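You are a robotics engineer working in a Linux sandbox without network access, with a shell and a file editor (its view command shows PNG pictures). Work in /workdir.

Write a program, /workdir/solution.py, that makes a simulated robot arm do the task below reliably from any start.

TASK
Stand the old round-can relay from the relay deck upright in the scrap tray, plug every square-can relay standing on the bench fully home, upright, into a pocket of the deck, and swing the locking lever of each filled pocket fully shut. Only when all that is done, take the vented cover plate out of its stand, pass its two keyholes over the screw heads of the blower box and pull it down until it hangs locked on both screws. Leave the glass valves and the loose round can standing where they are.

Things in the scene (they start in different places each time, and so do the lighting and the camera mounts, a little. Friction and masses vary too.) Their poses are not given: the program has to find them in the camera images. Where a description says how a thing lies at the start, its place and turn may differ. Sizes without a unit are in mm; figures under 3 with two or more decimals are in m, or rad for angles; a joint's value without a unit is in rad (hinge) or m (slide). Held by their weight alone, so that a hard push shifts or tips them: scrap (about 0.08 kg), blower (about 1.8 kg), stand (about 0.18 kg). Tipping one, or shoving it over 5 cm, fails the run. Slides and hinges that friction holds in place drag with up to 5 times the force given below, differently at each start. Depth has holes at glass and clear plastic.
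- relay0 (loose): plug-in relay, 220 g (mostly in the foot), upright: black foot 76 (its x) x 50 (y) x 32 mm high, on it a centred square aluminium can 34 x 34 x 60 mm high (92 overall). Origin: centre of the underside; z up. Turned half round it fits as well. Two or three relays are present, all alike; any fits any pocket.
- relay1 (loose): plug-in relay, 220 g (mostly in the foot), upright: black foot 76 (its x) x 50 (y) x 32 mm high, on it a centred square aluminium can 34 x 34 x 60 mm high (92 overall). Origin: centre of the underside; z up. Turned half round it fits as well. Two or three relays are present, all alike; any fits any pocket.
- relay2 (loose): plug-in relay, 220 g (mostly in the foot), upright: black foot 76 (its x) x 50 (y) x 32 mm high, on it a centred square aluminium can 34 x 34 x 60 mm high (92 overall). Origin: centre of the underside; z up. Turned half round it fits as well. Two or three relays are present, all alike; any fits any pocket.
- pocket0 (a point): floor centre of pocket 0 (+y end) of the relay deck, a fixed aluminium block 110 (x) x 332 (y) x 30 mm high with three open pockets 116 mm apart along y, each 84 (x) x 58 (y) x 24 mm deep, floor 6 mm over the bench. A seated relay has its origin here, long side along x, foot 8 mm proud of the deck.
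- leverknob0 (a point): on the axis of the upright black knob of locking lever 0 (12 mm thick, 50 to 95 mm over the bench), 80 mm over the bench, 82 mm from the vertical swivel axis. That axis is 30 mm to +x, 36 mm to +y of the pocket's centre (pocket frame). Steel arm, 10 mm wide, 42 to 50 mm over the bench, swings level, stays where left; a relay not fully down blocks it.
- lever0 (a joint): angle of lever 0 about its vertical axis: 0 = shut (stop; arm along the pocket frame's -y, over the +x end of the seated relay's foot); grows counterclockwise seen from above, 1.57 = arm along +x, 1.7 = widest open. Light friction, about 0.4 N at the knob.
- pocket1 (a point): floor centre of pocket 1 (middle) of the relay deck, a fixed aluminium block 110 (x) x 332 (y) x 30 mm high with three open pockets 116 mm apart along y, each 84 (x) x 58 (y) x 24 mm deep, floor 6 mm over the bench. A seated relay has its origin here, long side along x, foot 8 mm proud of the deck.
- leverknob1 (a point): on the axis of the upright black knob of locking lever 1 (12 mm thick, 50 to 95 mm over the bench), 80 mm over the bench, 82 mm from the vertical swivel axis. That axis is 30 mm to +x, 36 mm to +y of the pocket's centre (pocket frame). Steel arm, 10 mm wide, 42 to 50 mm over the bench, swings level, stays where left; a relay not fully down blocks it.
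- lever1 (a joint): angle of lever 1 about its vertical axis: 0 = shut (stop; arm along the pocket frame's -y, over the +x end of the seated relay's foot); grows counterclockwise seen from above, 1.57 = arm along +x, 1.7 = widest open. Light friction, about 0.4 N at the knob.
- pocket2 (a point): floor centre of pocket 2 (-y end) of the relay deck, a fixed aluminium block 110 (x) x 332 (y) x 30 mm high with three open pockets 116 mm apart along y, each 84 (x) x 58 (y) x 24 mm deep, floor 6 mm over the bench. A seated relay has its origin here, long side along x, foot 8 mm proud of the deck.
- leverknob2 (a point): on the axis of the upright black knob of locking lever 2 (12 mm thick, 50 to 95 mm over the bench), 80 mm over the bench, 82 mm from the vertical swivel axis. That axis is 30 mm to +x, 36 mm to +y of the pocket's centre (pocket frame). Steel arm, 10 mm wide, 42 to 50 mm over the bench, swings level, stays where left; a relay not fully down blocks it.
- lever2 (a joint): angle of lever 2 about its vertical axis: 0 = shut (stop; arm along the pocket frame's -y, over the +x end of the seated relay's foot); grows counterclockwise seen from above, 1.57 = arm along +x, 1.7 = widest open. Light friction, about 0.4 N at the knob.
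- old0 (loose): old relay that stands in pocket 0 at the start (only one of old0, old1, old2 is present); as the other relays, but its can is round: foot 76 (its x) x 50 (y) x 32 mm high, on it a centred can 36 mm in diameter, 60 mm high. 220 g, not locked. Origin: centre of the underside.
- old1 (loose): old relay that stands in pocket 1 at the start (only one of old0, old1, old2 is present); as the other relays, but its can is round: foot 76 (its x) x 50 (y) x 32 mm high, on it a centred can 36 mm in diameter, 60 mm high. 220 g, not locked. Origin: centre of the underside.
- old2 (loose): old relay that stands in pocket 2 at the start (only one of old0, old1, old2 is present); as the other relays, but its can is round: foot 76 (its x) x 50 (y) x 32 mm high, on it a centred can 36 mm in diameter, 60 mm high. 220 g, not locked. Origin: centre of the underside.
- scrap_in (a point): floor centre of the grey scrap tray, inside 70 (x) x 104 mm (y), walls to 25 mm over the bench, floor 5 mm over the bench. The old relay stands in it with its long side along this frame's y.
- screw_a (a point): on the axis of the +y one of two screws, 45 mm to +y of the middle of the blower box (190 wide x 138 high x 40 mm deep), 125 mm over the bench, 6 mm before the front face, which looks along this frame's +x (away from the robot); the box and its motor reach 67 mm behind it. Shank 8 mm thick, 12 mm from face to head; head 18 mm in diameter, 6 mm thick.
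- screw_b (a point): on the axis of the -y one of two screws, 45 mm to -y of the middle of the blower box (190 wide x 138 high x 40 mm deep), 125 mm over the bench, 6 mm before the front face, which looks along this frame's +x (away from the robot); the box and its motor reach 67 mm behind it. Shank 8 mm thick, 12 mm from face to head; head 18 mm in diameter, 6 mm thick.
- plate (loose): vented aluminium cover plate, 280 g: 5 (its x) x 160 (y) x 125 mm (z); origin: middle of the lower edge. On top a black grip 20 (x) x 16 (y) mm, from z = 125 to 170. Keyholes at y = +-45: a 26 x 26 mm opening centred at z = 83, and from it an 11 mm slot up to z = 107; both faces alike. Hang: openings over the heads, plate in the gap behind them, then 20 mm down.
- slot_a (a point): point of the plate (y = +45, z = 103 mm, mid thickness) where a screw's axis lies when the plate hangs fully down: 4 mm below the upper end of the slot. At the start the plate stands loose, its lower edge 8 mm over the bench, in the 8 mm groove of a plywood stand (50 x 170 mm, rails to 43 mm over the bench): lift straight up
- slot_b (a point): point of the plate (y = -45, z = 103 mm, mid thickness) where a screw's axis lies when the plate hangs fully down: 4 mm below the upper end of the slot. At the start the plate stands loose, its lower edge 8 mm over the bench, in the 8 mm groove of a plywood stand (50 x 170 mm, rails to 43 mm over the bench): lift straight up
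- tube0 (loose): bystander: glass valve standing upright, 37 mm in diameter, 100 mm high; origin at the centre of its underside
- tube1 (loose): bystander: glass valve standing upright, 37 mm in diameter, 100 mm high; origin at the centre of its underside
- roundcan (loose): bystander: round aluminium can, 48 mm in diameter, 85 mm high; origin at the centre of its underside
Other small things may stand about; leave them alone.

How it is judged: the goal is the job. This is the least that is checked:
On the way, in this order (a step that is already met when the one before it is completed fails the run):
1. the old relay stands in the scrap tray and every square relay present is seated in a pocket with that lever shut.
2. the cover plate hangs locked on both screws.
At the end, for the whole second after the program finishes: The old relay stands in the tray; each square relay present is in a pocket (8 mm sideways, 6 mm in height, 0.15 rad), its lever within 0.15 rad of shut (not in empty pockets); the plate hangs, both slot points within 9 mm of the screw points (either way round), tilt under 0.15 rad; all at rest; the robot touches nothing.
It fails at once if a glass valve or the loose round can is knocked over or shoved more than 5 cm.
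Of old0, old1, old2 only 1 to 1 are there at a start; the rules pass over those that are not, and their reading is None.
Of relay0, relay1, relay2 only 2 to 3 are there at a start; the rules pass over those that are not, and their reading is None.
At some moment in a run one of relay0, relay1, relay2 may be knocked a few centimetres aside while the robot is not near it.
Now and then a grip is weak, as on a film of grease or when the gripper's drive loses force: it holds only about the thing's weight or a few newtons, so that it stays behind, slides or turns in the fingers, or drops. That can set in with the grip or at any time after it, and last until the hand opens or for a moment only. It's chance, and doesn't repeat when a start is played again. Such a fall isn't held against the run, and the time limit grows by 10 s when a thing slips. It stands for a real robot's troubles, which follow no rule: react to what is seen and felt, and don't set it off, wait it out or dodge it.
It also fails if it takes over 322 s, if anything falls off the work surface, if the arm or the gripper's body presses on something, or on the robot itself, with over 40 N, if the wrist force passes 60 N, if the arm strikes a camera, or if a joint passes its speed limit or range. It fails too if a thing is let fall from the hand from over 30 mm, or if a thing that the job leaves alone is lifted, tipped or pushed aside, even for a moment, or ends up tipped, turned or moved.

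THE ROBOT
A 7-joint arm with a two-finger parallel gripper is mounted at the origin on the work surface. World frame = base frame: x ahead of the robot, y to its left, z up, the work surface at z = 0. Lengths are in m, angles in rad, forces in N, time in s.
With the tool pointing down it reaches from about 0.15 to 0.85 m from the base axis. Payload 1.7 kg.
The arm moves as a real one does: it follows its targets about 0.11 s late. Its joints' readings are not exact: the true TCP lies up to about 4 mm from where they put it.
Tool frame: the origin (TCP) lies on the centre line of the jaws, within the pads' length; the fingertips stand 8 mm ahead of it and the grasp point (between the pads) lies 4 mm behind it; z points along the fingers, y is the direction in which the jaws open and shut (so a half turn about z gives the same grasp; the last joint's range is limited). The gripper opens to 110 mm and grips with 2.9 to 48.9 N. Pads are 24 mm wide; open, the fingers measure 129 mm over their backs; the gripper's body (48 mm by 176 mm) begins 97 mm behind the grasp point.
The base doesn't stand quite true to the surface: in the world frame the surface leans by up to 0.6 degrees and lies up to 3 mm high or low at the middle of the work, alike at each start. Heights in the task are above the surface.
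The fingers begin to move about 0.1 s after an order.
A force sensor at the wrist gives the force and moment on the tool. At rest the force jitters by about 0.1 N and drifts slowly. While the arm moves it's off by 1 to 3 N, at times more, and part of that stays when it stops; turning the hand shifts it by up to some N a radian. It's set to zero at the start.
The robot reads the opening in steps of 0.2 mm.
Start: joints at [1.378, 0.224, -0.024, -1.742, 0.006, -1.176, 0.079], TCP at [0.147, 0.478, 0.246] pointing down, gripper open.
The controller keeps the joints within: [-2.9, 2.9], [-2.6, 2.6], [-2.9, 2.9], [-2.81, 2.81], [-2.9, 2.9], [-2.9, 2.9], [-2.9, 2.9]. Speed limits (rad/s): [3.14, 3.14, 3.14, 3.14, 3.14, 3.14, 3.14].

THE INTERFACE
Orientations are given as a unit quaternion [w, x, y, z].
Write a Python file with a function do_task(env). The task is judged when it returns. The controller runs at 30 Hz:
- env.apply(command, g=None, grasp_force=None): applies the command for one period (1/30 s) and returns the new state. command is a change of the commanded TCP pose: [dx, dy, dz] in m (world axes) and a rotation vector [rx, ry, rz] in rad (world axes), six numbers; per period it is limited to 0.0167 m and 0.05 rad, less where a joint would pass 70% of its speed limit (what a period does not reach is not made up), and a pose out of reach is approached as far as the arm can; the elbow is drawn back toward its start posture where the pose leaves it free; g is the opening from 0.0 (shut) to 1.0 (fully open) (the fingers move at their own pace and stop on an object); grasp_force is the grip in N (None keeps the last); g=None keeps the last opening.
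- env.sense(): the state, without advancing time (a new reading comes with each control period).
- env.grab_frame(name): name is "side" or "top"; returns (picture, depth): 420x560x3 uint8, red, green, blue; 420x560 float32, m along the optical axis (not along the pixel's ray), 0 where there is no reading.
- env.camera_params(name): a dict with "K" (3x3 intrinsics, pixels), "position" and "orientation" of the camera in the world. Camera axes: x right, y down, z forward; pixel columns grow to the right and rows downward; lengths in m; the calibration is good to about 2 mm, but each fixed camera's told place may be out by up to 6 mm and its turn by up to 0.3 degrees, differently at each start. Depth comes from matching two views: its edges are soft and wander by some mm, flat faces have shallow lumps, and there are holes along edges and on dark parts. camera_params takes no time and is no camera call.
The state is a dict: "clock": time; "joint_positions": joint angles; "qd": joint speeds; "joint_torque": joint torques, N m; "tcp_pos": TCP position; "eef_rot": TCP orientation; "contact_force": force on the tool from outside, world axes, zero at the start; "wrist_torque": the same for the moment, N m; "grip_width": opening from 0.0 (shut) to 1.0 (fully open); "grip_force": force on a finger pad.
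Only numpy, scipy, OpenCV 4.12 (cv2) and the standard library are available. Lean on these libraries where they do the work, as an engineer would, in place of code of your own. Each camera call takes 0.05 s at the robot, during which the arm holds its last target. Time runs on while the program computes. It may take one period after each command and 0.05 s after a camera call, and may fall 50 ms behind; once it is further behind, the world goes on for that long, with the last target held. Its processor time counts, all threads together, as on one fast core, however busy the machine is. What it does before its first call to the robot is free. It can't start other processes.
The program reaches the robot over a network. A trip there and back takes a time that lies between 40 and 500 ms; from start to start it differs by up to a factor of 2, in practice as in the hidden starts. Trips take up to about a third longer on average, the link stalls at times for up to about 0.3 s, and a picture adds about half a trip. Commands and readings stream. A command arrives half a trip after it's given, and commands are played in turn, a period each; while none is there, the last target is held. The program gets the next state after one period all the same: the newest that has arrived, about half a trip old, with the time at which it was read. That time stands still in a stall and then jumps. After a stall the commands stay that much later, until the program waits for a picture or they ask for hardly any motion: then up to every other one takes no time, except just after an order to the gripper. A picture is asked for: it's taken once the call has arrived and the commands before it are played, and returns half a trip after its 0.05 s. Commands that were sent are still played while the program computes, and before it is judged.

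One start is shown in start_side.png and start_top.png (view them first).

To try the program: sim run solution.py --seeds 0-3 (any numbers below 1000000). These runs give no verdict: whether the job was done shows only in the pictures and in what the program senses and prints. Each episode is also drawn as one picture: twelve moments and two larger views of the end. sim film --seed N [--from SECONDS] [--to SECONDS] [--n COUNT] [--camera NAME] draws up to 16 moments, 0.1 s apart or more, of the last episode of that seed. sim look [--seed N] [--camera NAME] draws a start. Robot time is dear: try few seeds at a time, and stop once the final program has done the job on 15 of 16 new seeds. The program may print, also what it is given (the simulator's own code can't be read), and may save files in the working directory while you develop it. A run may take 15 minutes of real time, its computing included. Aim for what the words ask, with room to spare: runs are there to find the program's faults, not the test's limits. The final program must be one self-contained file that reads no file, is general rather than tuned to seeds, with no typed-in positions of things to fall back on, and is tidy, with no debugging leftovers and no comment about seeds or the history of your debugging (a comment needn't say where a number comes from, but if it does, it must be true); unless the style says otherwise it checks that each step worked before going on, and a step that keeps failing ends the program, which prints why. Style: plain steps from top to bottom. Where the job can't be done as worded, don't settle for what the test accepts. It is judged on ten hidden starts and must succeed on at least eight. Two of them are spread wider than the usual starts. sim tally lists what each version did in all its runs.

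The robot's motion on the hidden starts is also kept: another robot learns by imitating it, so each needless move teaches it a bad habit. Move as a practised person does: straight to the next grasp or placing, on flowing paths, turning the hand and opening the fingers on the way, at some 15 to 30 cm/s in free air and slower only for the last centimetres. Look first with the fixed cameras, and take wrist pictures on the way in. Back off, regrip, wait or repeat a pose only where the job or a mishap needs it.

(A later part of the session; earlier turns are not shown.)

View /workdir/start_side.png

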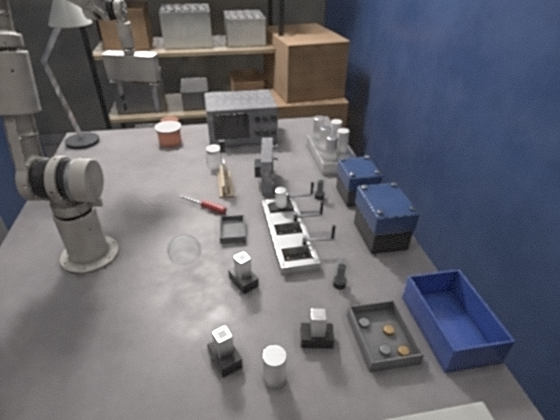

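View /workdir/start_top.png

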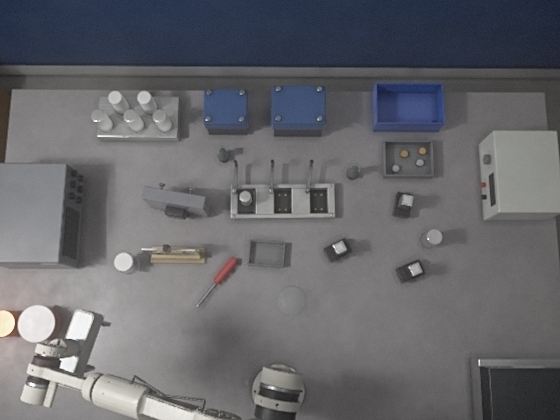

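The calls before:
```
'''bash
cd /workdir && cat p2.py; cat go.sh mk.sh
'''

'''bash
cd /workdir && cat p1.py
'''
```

```text


# ---------------------------------------------------------------- the robot

PERIOD = 1 / 30
FULL_OPENING, FINGERTIP = 110 * MM, 8 * MM
FAST, BRISK, SLOW, GENTLE, CREEP = 0.27, 0.12, 0.035, 0.022, 0.009
TURN_SPEED = 1.2
BLEND_PERIODS = 5
SENSOR_HEIGHT = 0.2
FLIP = Rotation.from_rotvec(np.pi * X)


def pose(pos, yaw, pitch=0.0, roll=0.0):
    """A pose of the hand; without pitch and roll it points straight down."""
    return np.array([*pos, yaw, pitch, roll])


def raised(hand_pose, height):
    return hand_pose + height * np.eye(6)[2]


def hand_at(hand_pose):
    return Thing(HAND, hand_pose[:3], Rotation.from_euler("ZYX", hand_pose[3:]))


def tip_force(wrench):
    """The force near the fingertips; its level part comes from the wrist moment, which is steadier."""
    return np.array([-wrench[4] / SENSOR_HEIGHT, wrench[3] / SENSOR_HEIGHT, wrench[2]])


class HandOffset:
    """Where the cameras see the hand, less where the joints put it: a Kalman filter on an affine field."""

    def __init__(self):
        self.mean = np.zeros(12)
        self.covariance = np.diag(np.r_[0.008, 0.008, 0.003, np.full(9, 0.004)] ** 2)

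    @staticmethod
    def terms(pos):
        return np.kron(np.r_[1, pos - WORK_CENTRE], np.eye(3))

    def at(self, pos):
        return self.terms(pos) @ self.mean

    def spread(self, pos):
        return self.terms(pos) @ self.covariance @ self.terms(pos).T

    def add(self, pos, offset, covariance):
        """Take in a sighting; one far from what was expected counts for less."""
        terms, surprise = self.terms(pos), offset - self.at(pos)
        covariance = covariance * max(surprise @ np.linalg.solve(self.spread(pos) + covariance, surprise) / 6, 1) ** 2
        gain = self.covariance @ terms.T @ np.linalg.inv(self.spread(pos) + covariance)
        self.mean += gain @ surprise
        self.covariance -= gain @ terms @ self.covariance


def find_hand(views, expected, spread):
    """The hand near its expected pose, whose position has the covariance `spread`."""
    hand = refine(views, search(views, expected, 2 + 2 * np.sqrt(np.diag(spread)) / MM, step=2.5 * MM), SHIFTING)
    # Along the side camera's line of sight only the top view's faint edges tell, so that line is scanned finely.
    shifts = span(0.02, 0.5 * MM)[:, None] * unit(hand.at(z=170) - views[1].camera.pos)
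    errors = hand.pos + shifts - expected.pos
    unlikely = np.sum(errors @ np.linalg.inv(spread + np.eye(3) * MM ** 2) * errors, 1)
    best = shifts[np.argmax(scores(views[:1], hand, shifts) - 0.012 * unlikely)]
    return refine(views, Thing(HAND, hand.pos + best, hand.rot), SHIFTING, reaches=(1.5, 1.5))


def position_covariance(views, thing):
    """How well the matched edges fix a thing's position."""
    information = np.eye(3) / 0.02 ** 2
    for view in views:
        match = view.match(thing, 2)
        here = misfit(view.camera, thing, match)
        slopes = np.array([misfit(view.camera, Thing(thing.shape, thing.pos + MM * axis, thing.rot), match) - here
                           for axis in (X, Y, Z)]) / MM
        information += slopes @ slopes.T / 0.7 ** 2
    return np.linalg.inv(information) + np.eye(3) * (0.5 * MM) ** 2


class Robot:
    """The arm, the gripper and the cameras, all in the bench frame."""

    def __init__(self, env):
        self.env, self.state = env, env.sense()
        self.views = []
        for name in ("top", "side"):
            told = env.camera_params(name)
            camera = Camera(np.array(told["K"]), np.array(told["position"]),
                            Rotation.from_quat(told["orientation"], scalar_first=True))
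            self.views.append(View(camera, [env.grab_frame(name) for _ in range(2)]))
        self.lean = level_cameras(self.views)
        self.offset = HandOffset()
        self.target = self.reading()
        self.opening, self.next_opening, self.grip = FULL_OPENING, None, None
        self.held_width, self.taken_at = None, None
        self.wrenches, self.free_wrench, self.stale_periods = deque(maxlen=12), np.zeros(6), 0

    def reading(self):
        """The hand's pose by the joint readings alone."""
        rot = self.lean.inv() * Rotation.from_quat(self.state["eef_rot"], scalar_first=True) * FLIP
        return pose(self.lean.inv().apply(self.state["tcp_pos"]), *rot.as_euler("ZYX"))

    def corrected(self, hand_pose, sign=1):
        return hand_pose + sign * pose(self.offset.at(hand_pose[:3]), 0)

    @property
    def pose(self):
        return self.corrected(self.reading())

    @property
    def width(self):
        return self.state["grip_width"] * FULL_OPENING

    def command(self, target):
        """One control period. A pending next_opening takes effect once the fingertips are over the cans."""
        if self.next_opening is not None and target[2] > 0.11:
            self.opening, self.next_opening = self.next_opening, None
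        turn = hand_at(target).rot * hand_at(self.target).rot.inv()
        change = self.lean.apply([target[:3] - self.target[:3], turn.as_rotvec()]).ravel()
        clock = self.state["clock"]
        self.state = self.env.apply(change, g=self.opening / FULL_OPENING, grasp_force=self.grip)
        self.target = target
        self.stale_periods = self.stale_periods + 1 if self.state["clock"] == clock else 0
        self.wrenches.append(np.r_[self.state["contact_force"], self.state["wrist_torque"]])
        if self.held_width:
            self.check_grip()

    def check_grip(self):
        """Notice a lost thing, and put back one whose grip goes slack as it is lifted."""
        if self.width < 0.6 * self.held_width:
            self.held_width = None
            raise Mishap("it slipped out of the fingers")
        if self.taken_at is None or self.target[2] > self.taken_at[2] + 0.03:
            self.taken_at = None
        elif self.state["grip_force"] < 0.5 * self.grip:
            self.held_width = None
            self.move((self.corrected(self.taken_at), SLOW))
            raise Mishap("the grip went slack")

    def hold(self, periods):
        for _ in range(periods):
            self.command(self.target)

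    def path(self, legs):
        """A target for each period along legs of (pose, speed), with the corners rounded."""
        corners = np.array([self.target] + [self.corrected(goal, -1) for goal, _ in legs])
        steps = np.diff(corners, axis=0)
        durations = np.maximum(np.linalg.norm(steps[:, :3], axis=1) / [speed for _, speed in legs],
                               np.linalg.norm(steps[:, 3:], axis=1) / TURN_SPEED)
        arrivals = np.r_[0, np.cumsum(durations + 1e-6)]
        times = PERIOD * np.arange(1 - BLEND_PERIODS, np.ceil(arrivals[-1] / PERIOD) + BLEND_PERIODS + 1)
        path = np.column_stack([np.interp(times, arrivals, values) for values in corners.T])
        window = np.sqrt(np.hanning(2 * BLEND_PERIODS + 3)[1:-1])
        return ndimage.convolve1d(path, window / window.sum(), axis=0, mode="nearest")

    def move(self, *legs):
        for target in self.path(legs):
            self.command(target)

    def feel(self, *legs, last, against, limit):
        """Move, and on the last stretch stop if the force along `against` rises by `limit`.

        Returns the hand's pose at the contact, or None if there was none.
        """
        path = self.path(legs)
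        first = np.flatnonzero(np.linalg.norm((path - path[-1])[:, :3], axis=1) > last).max(initial=-1) + 1
        for target in path[:first]:
            self.command(target)
        self.free_wrench = np.median(self.wrenches, 0)
        for target in [*path[first:], *[path[-1]] * 4]:
            self.command(target)
            while self.stale_periods > 2:
                self.hold(1)
            if tip_force(self.wrenches[-1] - self.free_wrench) @ against > limit:
                contact = self.pose
                self.command(self.reading())
                return contact
        return None

    def contact_wrench(self):
        """Force and moment at the peak of the downward contact that feel() just reported."""
        self.hold(4)
        return max(self.wrenches, key=lambda wrench: wrench[2]) - self.free_wrench

    def close(self, width, force):
        """Close the fingers on a thing of known width."""
        self.opening, self.grip = 0.0, force
        for _ in range(36):
            before = self.width
            self.hold(1)
            stopped = self.state["grip_force"] > 0.8 * force and before - self.width < 0.5 * MM
            if stopped and -2.5 * MM < self.width - width < 8 * MM:
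                self.held_width, self.taken_at = width, self.target
                return
        raise Mishap(f"the fingers closed to {self.width / MM:.0f} mm with {self.state['grip_force']:.0f} N")

    def open(self, opening):
        self.opening, self.held_width = opening, None
        for _ in range(36):
            self.hold(1)
            if self.width > opening - 14 * MM:
                return
        raise Failure("the fingers do not open")

    def look(self):
        """Take new pictures, locate the hand in them, and go on from where the arm has really got to."""
        self.hold(4)
        self.views = [View(view.camera, [self.env.grab_frame(name)]) for view, name in zip(self.views, ("top", "side"))]
        for _ in range(15):
            self.hold(1)
            if not self.stale_periods and np.abs(self.state["qd"]).max() < 0.03:
                break
        reading = self.reading()
        hand = find_hand(self.views, hand_at(self.pose), self.offset.spread(reading[:3]))
        before = self.offset.at(reading[:3])#DBG
        if score(self.views, hand) > 0.35:
            self.offset.add(reading[:3], hand.pos - reading[:3], position_covariance(self.views, hand))
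        print(f"  look t={self.state['clock']:.1f}", reading[:4].round(2), 'seen', ((hand.pos - reading[:3]) / MM).round(1), 'was', (before / MM).round(1), 'now', (self.offset.at(reading[:3]) / MM).round(1), 'sd', (np.sqrt(np.diag(position_covariance(self.views, hand))) / MM).round(1), round(score(self.views, hand), 2), 'lag', ((reading - self.target)[:3] / MM).round(1))#DBG
        if np.linalg.norm((reading - self.target) * [1, 1, 1, 0.1, 0.1, 0.1]) > 2.5 * MM:
            self.target = reading
        return self.views
#!/bin/bash
for s in "$@"; do ( (cat p1.py p2.py p3.py rec.py $EXTRA; echo "TAG=$s") > dev_$s.py; sim run dev_$s.py --seeds $s > data/out_$s.txt 2>&1; rm dev_$s.py ); grep -v 'gaps\|cand\|  fit\|peaks \[\|  look\|^1 run\|printed:' data/out_$s.txt; python3 weak.py $s; done
cat p1.py p2.py p3.py | grep -v '#DBG' > solution.py
```

```text
"""Swap the relays of a relay deck, lock them, and hang the blower's cover plate.

Things are found roughly with templates and then exactly by fitting their edges in both
cameras. The hand is fitted the same way on each approach, which cancels the errors of the
camera mounts and the joint readings. Poses are in the bench frame: the world frame, levelled
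so that the bench is z = 0. Shapes are written in mm, all else in m, rad, N and s.
"""
from collections import deque
from itertools import product

import cv2
import numpy as np
from scipy import ndimage
from scipy.optimize import least_squares
from scipy.spatial import KDTree
from scipy.spatial.transform import Rotation

cv2.setNumThreads(1)

MM = 0.001
X, Y, Z = np.eye(3)
WORK_CENTRE = 0.5 * X


class Failure(Exception):
    """A step that cannot be completed."""


class Mishap(Exception):
    """A try at a step that went wrong and may be repeated."""


def about_z(angle):
    return Rotation.from_rotvec(angle * Z)


def wrap(angle, period=2 * np.pi):
    return (angle + period / 2) % period - period / 2


def unit(v):
    return v / (np.linalg.norm(v, axis=-1, keepdims=True) + 1e-12)


def apart(a, b):
    """Level distance."""
    return np.linalg.norm(a[..., :2] - b[:2], axis=-1)


def span(reach, step):
    """Evenly spaced values from -reach to reach, zero among them."""
    count = round(reach / step)
    return step * np.arange(-count, count + 1)


# ---------------------------------------------------------------- shapes

# How a box shows: by an outline darker, brighter or just other than its surroundings, by all
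# its edges, as a thin bright line, or only by hiding what is behind it.
DARK, OUTLINE, BRIGHT, EDGES, LINE, HIDES = range(-1, 5)


def box(size_x, size_y, z0, z1, tone=EDGES, x=0, y=0):
    return (MM * np.array([x - size_x / 2, y - size_y / 2, z0]),
            MM * np.array([x + size_x / 2, y + size_y / 2, z1]), tone)


class Shape:
    """Points along the edges of boxes, and of a bright disc (diameter, height) if one is given."""

    def __init__(self, *boxes, disc=None, corner=2 * MM):
        self.boxes = boxes
        rows = []
        for (low, high, tone), axis, sign_a, sign_b in product(boxes, range(3), (-1, 1), (-1, 1)):
            along, face_a, face_b = np.roll(np.eye(3), -axis, 0) * [[1], [sign_a], [sign_b]]
            length, flat = high[axis] - low[axis] - 2 * corner, low[2] == high[2]
            if tone == HIDES or length <= 0 or (flat and (face_a + face_b)[2] < 0):
                continue
            count = int(np.ceil(length / (6 * MM)))
            for i in range(count):
                point = np.where(face_a + face_b > 0, high, low)
                point[axis] = low[axis] + corner + length * (i + 0.5) / count
                rows.append((point, along, face_a, face_b, tone, flat))
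        if disc:
            for turn in map(about_z, np.linspace(0, 2 * np.pi, 30, endpoint=False)):
                rows.append((MM * turn.apply([disc[0] / 2, 0, disc[1]]), turn.apply(Y), turn.apply(X), Z, BRIGHT, True))
        self.point, self.along, self.face_a, self.face_b, self.tone, self.flat = map(np.array, zip(*rows))
        self.outward = self.face_a + self.face_b
        self.outward[self.flat, 2] = 0

    def visible(self, eye):
        """Which edge points show from an eye point given in the shape's frame."""
        ray = unit(eye - self.point)
        front_a, front_b = (np.sum(ray * face, 1) > 0 for face in (self.face_a, self.face_b))
        shown = np.where((self.tone == EDGES) | self.flat, front_a | front_b, front_a ^ front_b)
        for low, high, _ in self.boxes:
            if high[2] > low[2]:
                hits = (np.array([low + 1e-4, high - 1e-4])[:, None] - self.point) / (ray + 1e-12)
                shown &= hits.max(0).min(1) < np.maximum(hits.min(0).max(1), 0)
        return shown


POCKET_Y = (116, 0, -116)
DECK = Shape(box(110, 332, 30, 30), *(box(84, 58, 30, 30, DARK, y=y) for y in POCKET_Y))
RELAY = Shape(box(76, 50, 0, 32, DARK), box(34, 34, 32, 91, HIDES), box(32, 32, 91, 91, BRIGHT))
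SEATED_RELAY = Shape(box(76, 50, 0, 32, HIDES), box(33, 33, 32, 91))
OLD_RELAY = Shape(box(76, 50, 0, 32, DARK), box(32, 32, 32, 91, HIDES), disc=(36, 92))
OLD_CAN = Shape(disc=(36, 92))
WHOLE = {RELAY: Shape(box(76, 50, 0, 32, DARK), box(33, 33, 32, 91)),
         OLD_RELAY: Shape(box(76, 50, 0, 32, DARK), box(29, 29, 32, 91, OUTLINE))}
TRAY = Shape(box(70, 104, 25, 25, DARK), box(75, 109, 25, 25, LINE))
BLOWER = Shape(box(39, 189, 0, 138), box(26, 56, 38, 90, DARK, x=-33))
STAND = Shape(box(49, 169, 0, 8, OUTLINE), box(27, 167, 8, 42), box(5, 160, 8, 133, HIDES),
              box(5, 160, 133, 133, BRIGHT), box(20, 16, 133, 178, DARK))
PLATE = Shape(box(5, 160, 125, 125, BRIGHT), box(20, 16, 125, 170, DARK), box(5, 160, 35, 125, OUTLINE),
              box(28, 168, 0, 35, HIDES))
HUNG_PLATE = Shape(box(5, 160, 125, 125, BRIGHT), box(20, 16, 125, 170, DARK), box(5, 160, 0, 125, OUTLINE),
                   box(40, 190, -22, 116, HIDES, x=-26))
LEVER = Shape(box(10, 66, 50, 50, y=-43), box(11, 11, 50, 95, DARK, y=-82))
# The hand's frame lies at the TCP, z toward the wrist and y along the jaws.
HAND = Shape(box(45, 173, 193, 193, LINE), box(38, 166, 193, 193, DARK), box(48, 166, 112, 193, OUTLINE),
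             box(38, 176, 112, 193, OUTLINE), box(50, 50, 193, 310, HIDES), corner=5 * MM)


class Thing:
    """A shape at a pose."""

    def __init__(self, shape, pos, rot):
        self.shape, self.pos, self.rot = shape, np.array(pos, float), rot

    @property
    def yaw(self):
        heading = self.rot.apply(X)
        return np.arctan2(heading[1], heading[0])

    @property
    def tilt(self):
        return np.arccos(np.clip(self.rot.apply(Z)[2], -1, 1))

    def at(self, x=0, y=0, z=0):
        """Where the point (x, y, z), in mm of the thing's frame, lies."""
        return self.pos + self.rot.apply(MM * np.array([x, y, z], float))

    def local(self, points):
        return self.rot.inv().apply(points - self.pos)

    def moved(self, change):
        """Shifted and turned by six numbers along and about its own axes."""
        return Thing(self.shape, self.pos + self.rot.apply(change[:3]),
                     self.rot * Rotation.from_rotvec(change[3:]))


# ---------------------------------------------------------------- cameras and edge fitting

class Camera:
    def __init__(self, intrinsics, pos, rot):
        self.focal, self.centre = np.diag(intrinsics)[:2], intrinsics[:2, 2]
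        self.intrinsics, self.pos, self.rot, self.matrix = intrinsics, pos, rot, rot.as_matrix()

    def moved(self, change):
        return Camera(self.intrinsics, self.pos + change[:3], Rotation.from_rotvec(change[3:]) * self.rot)

    def project(self, points):
        local = (points - self.pos) @ self.matrix
        return local[..., :2] / local[..., 2:] * self.focal + self.centre

    def cloud(self, depth):
        """The point seen at each pixel, NaN where there is no reading."""
        rows, cols = np.indices(depth.shape)
        rays = np.dstack([(np.dstack([cols, rows]) - self.centre) / self.focal, np.ones(depth.shape)])
        return (rays * np.where(depth > 0, depth, np.nan)[..., None]) @ self.matrix.T + self.pos


def sample(image, pixels):
    """Image values at a 2-D array of pixel positions."""
    return cv2.remap(image, pixels.astype(np.float32), None, cv2.INTER_LINEAR)


class View:
    """A picture, or the mean of several, prepared for edge fitting."""

    def __init__(self, camera, frames):
        self.camera = camera
        self.colour = sum(picture.astype(np.float32) for picture, _ in frames) / len(frames)
        readings = sum((depth > 0).astype(np.float32) for _, depth in frames)
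        self.depth = sum(depth for _, depth in frames) / np.maximum(readings, 1)
        self.nearest = cv2.erode(np.where(readings > 0, self.depth, 9), np.ones((5, 5), np.uint8))
        self.grey = cv2.cvtColor(self.colour, cv2.COLOR_RGB2GRAY)
        warmth = self.colour[..., 0] - self.colour[..., 2]
        self.slope = cv2.merge([cv2.Sobel(image, -1, *order, scale=1 / 8)
                                for image in (self.grey, warmth) for order in ((1, 0), (0, 1))])

    def edges(self, thing):
        """The thing's unhidden edge points, their outward normals in the image, tones and weights."""
        shape, camera = thing.shape, self.camera
        index = np.flatnonzero(shape.visible(thing.local(camera.pos)))
        points = thing.pos + thing.rot.apply(shape.point[index])
        pixels = camera.project(points)
        along, outward = (camera.project(points + MM * thing.rot.apply(v[index])) - pixels
                          for v in (shape.along, shape.outward))
        normals = unit(along[:, ::-1] * [1, -1])
        normals *= np.where(np.sum(normals * outward, 1) < 0, -1, 1)[:, None]
        unshortened = np.linalg.norm(np.cross(thing.rot.apply(shape.along[index]), unit(points - camera.pos)), axis=1)
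        return points, normals.astype(np.float32), shape.tone[index], unshortened

    def in_sight(self, points, pixels):
        """False for points outside the picture or well behind something else."""
        return sample(self.nearest, pixels) > (points - self.camera.pos) @ self.camera.matrix[:, 2] - 0.09

    def contrast(self, pixels, normals, tones):
        """Edge strength of the expected kind, in grey levels a pixel; pixels is (trials, points, 2)."""
        def across(at, normal):
            slope = sample(self.slope, at)
            return (slope[..., 0] * normal[:, 0] + slope[..., 1] * normal[:, 1],
                    slope[..., 2] * normal[:, 0] + slope[..., 3] * normal[:, 1])

        grey, warmth = across(pixels, normals)
        unsigned = (tones == OUTLINE) | (tones == EDGES)
        strength = np.where(unsigned, np.hypot(grey, warmth), -tones.astype(np.float32) * grey)
        line = tones == LINE
        if line.any():
            rise, fall = (across(pixels[:, line] + side * normals[line], normals[line])[0] for side in (-1, 1))
            strength[:, line] = np.sqrt(np.maximum(rise, 0) * np.maximum(-fall, 0))
        return np.maximum(strength, 0)

    def match(self, thing, reach):
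        """Edge points in the thing's frame, and the pixel, normal and weight of the edge seen near each."""
        points, normals, tones, weight = self.edges(thing)
        pixels = self.camera.project(points)
        shifts = span(reach, 0.125)
        strength = self.contrast(pixels + shifts[:, None, None] * normals, normals, tones)
        strength = ndimage.gaussian_filter1d(strength, 3, axis=0, mode="nearest")
        peak = np.zeros_like(strength)
        peak[1:-1] = strength[1:-1] * ((strength[1:-1] > strength[:-2]) & (strength[1:-1] >= strength[2:]))
        best = np.argmax(peak * np.exp(-2 * (shifts[:, None] / reach) ** 2), 0)
        weight *= clearness(peak[best, np.arange(len(best))]) * self.in_sight(points[None], pixels[None])[0]
        return thing.local(points), pixels + shifts[best, None] * normals, normals, weight


def clearness(contrast):
    return contrast / (contrast + 6)


def misfit(camera, thing, match):
    """Weighted pixel distances between a thing's edges and the edges matched to them."""
    points, pixels, normals, weight = match
    return weight * np.sum((camera.project(thing.pos + thing.rot.apply(points)) - pixels) * normals, 1)


def scores(views, thing, shifts):
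    """How clearly the thing's edges show, from 0 to 1, for each trial shift."""
    total, count = 0, 0
    for view in views:
        points, normals, tones, weight = view.edges(thing)
        points = points + shifts[:, None]
        pixels = view.camera.project(points)
        sight = view.in_sight(points, pixels)
        total += (clearness(view.contrast(pixels, normals, tones)) * sight) @ weight
        count += (0.1 + 0.9 * sight) @ weight
    return total / count


def score(views, thing):
    return scores(views, thing, np.zeros((1, 3)))[0]


def search(views, thing, reach, turn=0.0, turn_step=0.08, step=3 * MM):
    """The best pose on a grid of shifts (reach in mm along each of its axes) and turns about the vertical."""
    shifts = thing.rot.apply(list(product(*(span(r * MM, step) for r in reach))))
    trials = [Thing(thing.shape, thing.pos, about_z(angle) * thing.rot) for angle in span(turn, turn_step)]
    table = np.array([scores(views, trial, shifts) for trial in trials])
    i, j = np.unravel_index(np.argmax(table), table.shape)
    return Thing(thing.shape, thing.pos + shifts[j], trials[i].rot)


ON_BENCH, SHIFTING, FREE = [0, 1, 5], [0, 1, 2], [0, 1, 2, 3, 4, 5]
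POSE_SCALE = np.array([0.01, 0.01, 0.01, 0.15, 0.15, 0.15])
PIXEL_NOISE = 0.3


def robust(residuals):
    """Residuals reshaped so that their squares make a Cauchy loss."""
    return np.sign(residuals) * np.sqrt(np.log1p((residuals / PIXEL_NOISE) ** 2))


def refine(views, thing, freedoms, reaches=(3, 2, 2)):
    """The nearby pose, changed only in the given freedoms, whose edges fit the pictures best."""
    basis = np.diag(POSE_SCALE)[freedoms]
    for reach in reaches:
        matches = [view.match(thing, reach) for view in views]

        def residuals(x):
            trial = thing.moved(x @ basis)
            return np.concatenate([x] + [robust(misfit(v.camera, trial, m)) for v, m in zip(views, matches)])

        thing = thing.moved(least_squares(residuals, np.zeros(len(basis)), ftol=1e-3).x @ basis)
    return thing


def bench_plane(view):
    """Slopes along x and y and height of the bench in the view's depth picture."""
    points = view.camera.cloud(view.depth)[::3, ::3].reshape(-1, 3)
    points = points[np.all(np.abs(points - [0.4, 0, 0]) < [0.3, 0.55, 0.03], 1)]
    terms = np.c_[points[:, :2], np.ones(len(points))]
    return least_squares(lambda plane: terms @ plane - points[:, 2], [0, 0, np.median(points[:, 2])],
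                         loss="cauchy", f_scale=3 * MM).x


def level_cameras(views):
    """Put the cameras in the bench frame. Returns that frame's turn in the world."""
    def lean_of(plane):
        return Rotation.from_rotvec([plane[1], -plane[0], 0])

    planes = [bench_plane(view) for view in views]
    lean = lean_of(np.mean(planes, 0))
    for view, plane in zip(views, planes):
        told = view.camera
        view.camera = Camera(told.intrinsics, lean.inv().apply(told.pos), lean_of(plane).inv() * told.rot)
    return lean


def align_cameras(views, things):
    """Correct the cameras so that both see the things at the same poses."""
    camera_scale = np.array([0.004, 0.004, 0.004, 0.002, 0.002, 0.003])
    basis = np.diag(POSE_SCALE)[ON_BENCH]
    told = [view.camera for view in views]

    def unpack(x):
        return ([c.moved(d * camera_scale) for c, d in zip(told, x[:12].reshape(2, 6))],
                [t.moved(d @ basis) for t, d in zip(things, x[12:].reshape(-1, 3))])

    def residuals(x):
        cameras, trials = unpack(x)
        return np.concatenate([x] + [loss(misfit(c, t, m)) for (c, t), m in zip(product(cameras, trials), matches)])

    top, side = views
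    shifts = np.array(list(product(span(0.024, 0.002), span(0.024, 0.002), [0])))
    shift = shifts[np.argmax(sum(scores([side], thing, shifts) for thing in things))]
    matches = [top.match(t, 2) for t in things] + [side.match(Thing(t.shape, t.pos + shift, t.rot), 3) for t in things]
    x = np.zeros(12 + 3 * len(things))
    for loss in (np.asarray, robust, robust):
        x = least_squares(residuals, x, ftol=3e-3).x
        (top.camera, side.camera), trials = unpack(x)
        matches = [view.match(trial, 2) for view, trial in product(views, trials)]


# ---------------------------------------------------------------- finding the things

CELL = 4 * MM
GRID = np.stack(np.meshgrid(np.arange(0.1, 0.9, CELL), np.arange(-0.68, 0.72, CELL), [0], indexing="ij"), -1)[:, :, 0]


def plan(view, image, height):
    """The image resampled on a level grid at a height in mm."""
    return sample(image.astype(np.float32), view.camera.project(GRID + height * MM * Z))


def heights(view):
    """Height over the bench in mm at each pixel, holes filled from the nearest reading."""
    nearest = ndimage.distance_transform_edt(view.depth == 0, return_distances=False, return_indices=True)
    slope_x, slope_y, level = bench_plane(view)
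    return (view.camera.cloud(view.depth)[tuple(nearest)] @ [-slope_x, -slope_y, 1] - level) / MM


def candidates(shape, layers, yaws, count):
    """The best places for a template. A layer is a plan and rectangles (size x, size y, y, weight)."""
    x, y = np.meshgrid(span(180, CELL / MM), span(180, CELL / MM), indexing="ij")
    response = np.zeros((len(yaws),) + GRID.shape[:2], np.float32)
    for (i, yaw), (image, rectangles) in product(enumerate(yaws), layers):
        u, v = x * np.cos(yaw) + y * np.sin(yaw), y * np.cos(yaw) - x * np.sin(yaw)
        masks = [np.clip(0.5 + np.minimum(sx / 2 - np.abs(u), sy / 2 - np.abs(v - at)) * MM / CELL, 0, 1)
                 for sx, sy, at, _ in rectangles]
        kernel = sum(rectangle[3] * mask / mask.sum() for rectangle, mask in zip(rectangles, masks))
        response[i] += cv2.filter2D(image, -1, kernel[ndimage.find_objects(np.any(masks, 0).astype(int))[0]])
    best = response.max(0)
    peaks = sorted(map(tuple, np.argwhere(best == ndimage.maximum_filter(best, 15))), key=lambda cell: -best[cell])
    if shape in (TRAY, BLOWER, STAND): print('   peaks',[round(float(best[c]),2) for c in peaks[:3]])#DBG
    return [Thing(shape, GRID[cell], about_z(yaws[np.argmax(response[:, cell[0], cell[1]])])) for cell in peaks[:count]]


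def locate(view, shape, layers, yaws, name, least):
    """A thing on the bench: found by its template, then placed by its edges."""
    guess, = candidates(shape, layers, yaws, 1)
    thing = refine([view], search([view], guess, (12, 12, 0), 0.24, 0.03, 2 * MM), ON_BENCH)
    if score([view], thing) < least:
        raise Failure(f"cannot find the {name}")
    return thing


def near(values, wanted, tolerance):
    return np.exp(-((values - wanted) / tolerance) ** 2)


def find_deck(top, height):
    pockets = [(100, 320, 0, 1)] + [(80, 54, y, -1 / 3) for y in POCKET_Y]
    layers = [(plan(top, np.log(top.grey + 10), 30), pockets),
              (plan(top, near(height, 26, 14), 30), [(110, 332, 0, 1)])]
    return locate(top, DECK, layers, span(1.0, 0.1), "relay deck", 0.4)


def find_blower(top, height):
    layers = [(plan(top, near(height, 138, 25), 138), [(40, 190, 0, 1)]),
              (plan(top, height > 100, 138), [(40, 190, 0, 0.5), (110, 250, 0, -1.8)])]
    return locate(top, BLOWER, layers, span(1.4, 0.14), "blower box", 0.3)


def find_stand(top):
    red, green, blue = cv2.split(top.colour)
    wood = np.clip(np.minimum(2 * (red - green), green - blue) / (top.grey + 10) / 0.15, 0, 1)
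    layers = [(plan(top, wood, 15), [(50, 170, 0, 1), (90, 210, 0, -1)])]
    return locate(top, STAND, layers, span(1.54, 0.14), "plate's stand", 0.3)


def find_tray(top, height, side):
    """An empty ring of low walls."""
    side_height = heights(side)
    walls = np.where(side_height > 40, 0.4, near(side_height, 17, 10))
    busy = np.hypot(top.slope[..., 0], top.slope[..., 1]) > 0.06 * top.grey
    layers = [(plan(side, walls, 20), [(88, 122, 0, 3), (60, 88, 0, -1.5), (124, 164, 0, -1.5)]),
              (plan(top, height > 24, 25), [(90, 124, 0, -1)]),
              (plan(top, busy, 25), [(26, 56, 0, -1)])]
    return locate(top, TRAY, layers, span(1.5, 0.15), "scrap tray", 0.15)


def find_relays(top, height, deck):
    """The square relays that stand on the bench: lone peaks of the right height whose edges fit."""
    layers = [(plan(top, np.clip(height, 0, 80) / 80 - (height > 115), 80), [(32, 32, 0, 1), (100, 100, 0, -0.8)])]
    relays = []
    for guess in candidates(RELAY, layers, [0], 14):
        if np.all(np.abs(deck.local(guess.pos)[:2]) < [0.06, 0.17]):
            continue
        relay = search([top], guess, (15, 15, 0), 1.5, 0.15)
        if score([top], relay) > 0.4:
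            relay = refine([top], relay, ON_BENCH)
        print('   cand',relay.pos.round(3),round(score([top], relay),2))#DBG
        if score([top], relay) > 0.5 and all(apart(relay.pos, other.pos) > 0.04 for other in relays):
            relays.append(relay)
    return relays


def lever_at(pocket, angle):
    return Thing(LEVER, pocket.at(30, 36, -6), pocket.rot * about_z(angle))


def lever_angle(views, pocket):
    """The angle at which the lever's edges fit and its knob is darker than what lies to either side."""
    def evidence(angle):
        lever = lever_at(pocket, angle)
        total = score(views, lever)
        for view in views:
            pixels = view.camera.project(np.array([lever.at(0, -82, z) for z in (74, 82, 90)]))
            left, knob, right = sample(view.grey, pixels + [[[-4, 0]], [[0, 0]], [[4, 0]]])
            total += 0.5 * np.mean(np.maximum(1 - knob / (np.minimum(left, right) + 1), 0))
        return total

    return max(np.arange(0, 1.75, 0.04), key=evidence)


def find_old_relay(views, height, pockets):
    top = views[0]
    cans = top.camera.project(np.array([[pocket.at(z=92) for pocket in pockets]]))
    pocket = pockets[np.argmax(sample(cv2.blur(height, (5, 5)), cans))]
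    return Thing(OLD_RELAY, refine([top], Thing(OLD_CAN, pocket.pos, pocket.rot), [0, 1]).pos, pocket.rot)


def find_plate(views, stand, leans=(0,)):
    """The plate along the groove of its stand, at the best fitting of the given leans."""
    guesses = [Thing(PLATE, stand.at(z=8), stand.rot * Rotation.from_rotvec(lean * Y)) for lean in leans]
    fits = [search(views, guess, (0, 16, 0), step=MM) for guess in guesses]
    return max(fits, key=lambda fit: score(views, fit))


def is_solid(views, point):
    """Whether a camera has a depth reading at a point and neither sees past it."""
    gaps = [sample(view.nearest, np.round(view.camera.project(point[None, None]))).item()
            - (point - view.camera.pos) @ view.camera.matrix[:, 2] for view in views]
    print('      gaps', np.array(gaps))#DBG
    return any(-0.045 < gap < 0.025 for gap in gaps) and not any(0.04 < gap < 1 for gap in gaps)


def find_moved_relay(views, relay, others):
    """An upright relay at or near its last pose, or None."""
    seen = refine(views, relay, ON_BENCH)
    print('    follow', round(score(views, seen), 2), (seen.pos - relay.pos) / MM, round(seen.yaw - relay.yaw, 3))#DBG
    if score(views, seen) < 0.48 or apart(seen.pos, relay.pos) > 3 * MM:
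        guesses = [relay.moved([x, y, 0, 0, 0, 0]) for x, y in product(span(0.05, 0.05), repeat=2)]
        fits = [refine(views, search(views, guess, (24, 24, 0), 1.5, 0.15, 4 * MM), ON_BENCH) for guess in guesses]
        fits = [fit for fit in (seen, *fits) if score(views, fit) > 0.33 and is_solid(views, fit.at(z=90))
                and all(apart(fit.pos, other.pos) > 0.04 for other in others)]
        print('    KNOCKED', [(round(float(score(views, f)), 2), ((f.pos - relay.pos) / MM).round()) for f in fits])#DBG
        if not fits:
            return None
        seen = max(fits, key=lambda fit: score(views, fit))
    unmoved = apart(seen.pos, relay.pos) < 3.5 * MM and abs(wrap(seen.yaw - relay.yaw, np.pi)) < 0.12
    return relay if unmoved else seen


def new_points(views, first_views, relay, others, lost_at):
    """The largest clump of depth points that could be the missing relay, and how bright each is."""
    points, shades = [], []
    for view, first in zip(views, first_views):
        cloud = view.camera.cloud(view.depth)
        cloud[..., 2] = heights(view) * MM
        new = (first.depth - view.depth > 0.014) & (np.abs(first.grey - view.grey) > 0.1 * first.grey)
        new |= apart(cloud, relay.pos) < 0.045
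        new &= (apart(cloud, lost_at) < 0.22) & (cloud[..., 2] > 0.01) & (cloud[..., 2] < 0.13)
        for other in others:
            new &= np.any(np.abs((cloud - other.pos) @ other.rot.as_matrix()) > [0.05, 0.04, 1], -1)
        new &= cv2.dilate(view.depth, np.ones((5, 5))) - view.nearest < 0.07
        points.append(cloud[new])
        shades.append(view.grey[new] / np.median(plan(view, view.grey, 0)))
    points, shades = np.concatenate(points), np.concatenate(shades)
    if len(points) < 60:
        raise Failure("the relay is nowhere to be seen")
    middle = points[np.argmax(KDTree(points).query_ball_point(points, 0.05, return_length=True))]
    clump = np.flatnonzero(apart(points, middle) < 0.09)
    clump = clump[::1 + len(clump) // 250]
    return points[clump], shades[clump]


def find_fallen_relay(views, first_views, relay, others, lost_at):
    """A relay in any attitude: foot and can are slid onto the depth points, and the edges pick the best fit."""
    points, shades = new_points(views, first_views, relay, others, lost_at)
    turns = Rotation.from_euler("ZYZ", [(heading, tilt, spin) for tilt in np.linspace(0, np.pi / 2, 7)
                                        for heading in np.linspace(0, 2 * np.pi, 1 + int(24 * np.sin(tilt)), False)
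                                        for spin in np.linspace(0, np.pi, 12, False)])
    dark = (shades < 0.55)[:, None]
    middle, half = MM * np.where(dark, [0, 0, 16], [0, 0, 62]), MM * np.where(dark, [38, 25, 16], [17, 17, 30])
    turned = points @ turns.as_matrix() - middle
    origins = turned.mean(1, keepdims=True)
    for tolerance in np.linspace(0.03, 0.005, 14):
        outside = turned - origins - np.clip(turned - origins, -half, half)
        weight = 1 / (1 + np.sum(outside ** 2, 2, keepdims=True) / tolerance ** 2)
        origins += 2 * np.sum(weight * outside, 1, keepdims=True) / weight.sum(1, keepdims=True)
    guesses = [Thing(WHOLE[relay.shape], turns[i].apply(origins[i, 0]), turns[i])
               for i in np.argsort(-weight.sum((1, 2)))[:120]]

    def merit(fit):
        beyond = np.maximum(np.abs(fit.local(points) - middle) - half, 0)
        return score(views, fit) + 0.5 * np.mean(np.linalg.norm(beyond, axis=1) < 6 * MM)

    fits = sorted((search(views, guess, (8, 8, 8), step=4 * MM) for guess in guesses), key=merit)
    best = max((refine(views, refine(views, fit, FREE), FREE) for fit in fits[-12:]), key=merit)
    print('    FALLEN', len(points), round(score(views, best), 2), best.pos, best.rot.as_matrix()[2], best.rot.apply(Z))#DBG
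    if score(views, best) < 0.42:
        raise Failure("cannot make out how the relay lies")
    return Thing(relay.shape, best.pos, best.rot)


def can_at(views, place):
    """The relay whose can both edges and depth show in a pocket or in the tray, or None."""
    slack = 13 if place.shape is OLD_CAN else 5
    seen = refine(views, search(views, place, (slack, slack, 0)), SHIFTING)
    print('    stands', round(score(views, seen), 2), place.local(seen.pos) / MM)#DBG
    close = np.all(np.abs(place.local(seen.pos)) < MM * np.array([slack + 5, slack + 5, 12]))
    return seen if close and score(views, seen) > 0.4 and is_solid(views, seen.at(z=90)) else None
```

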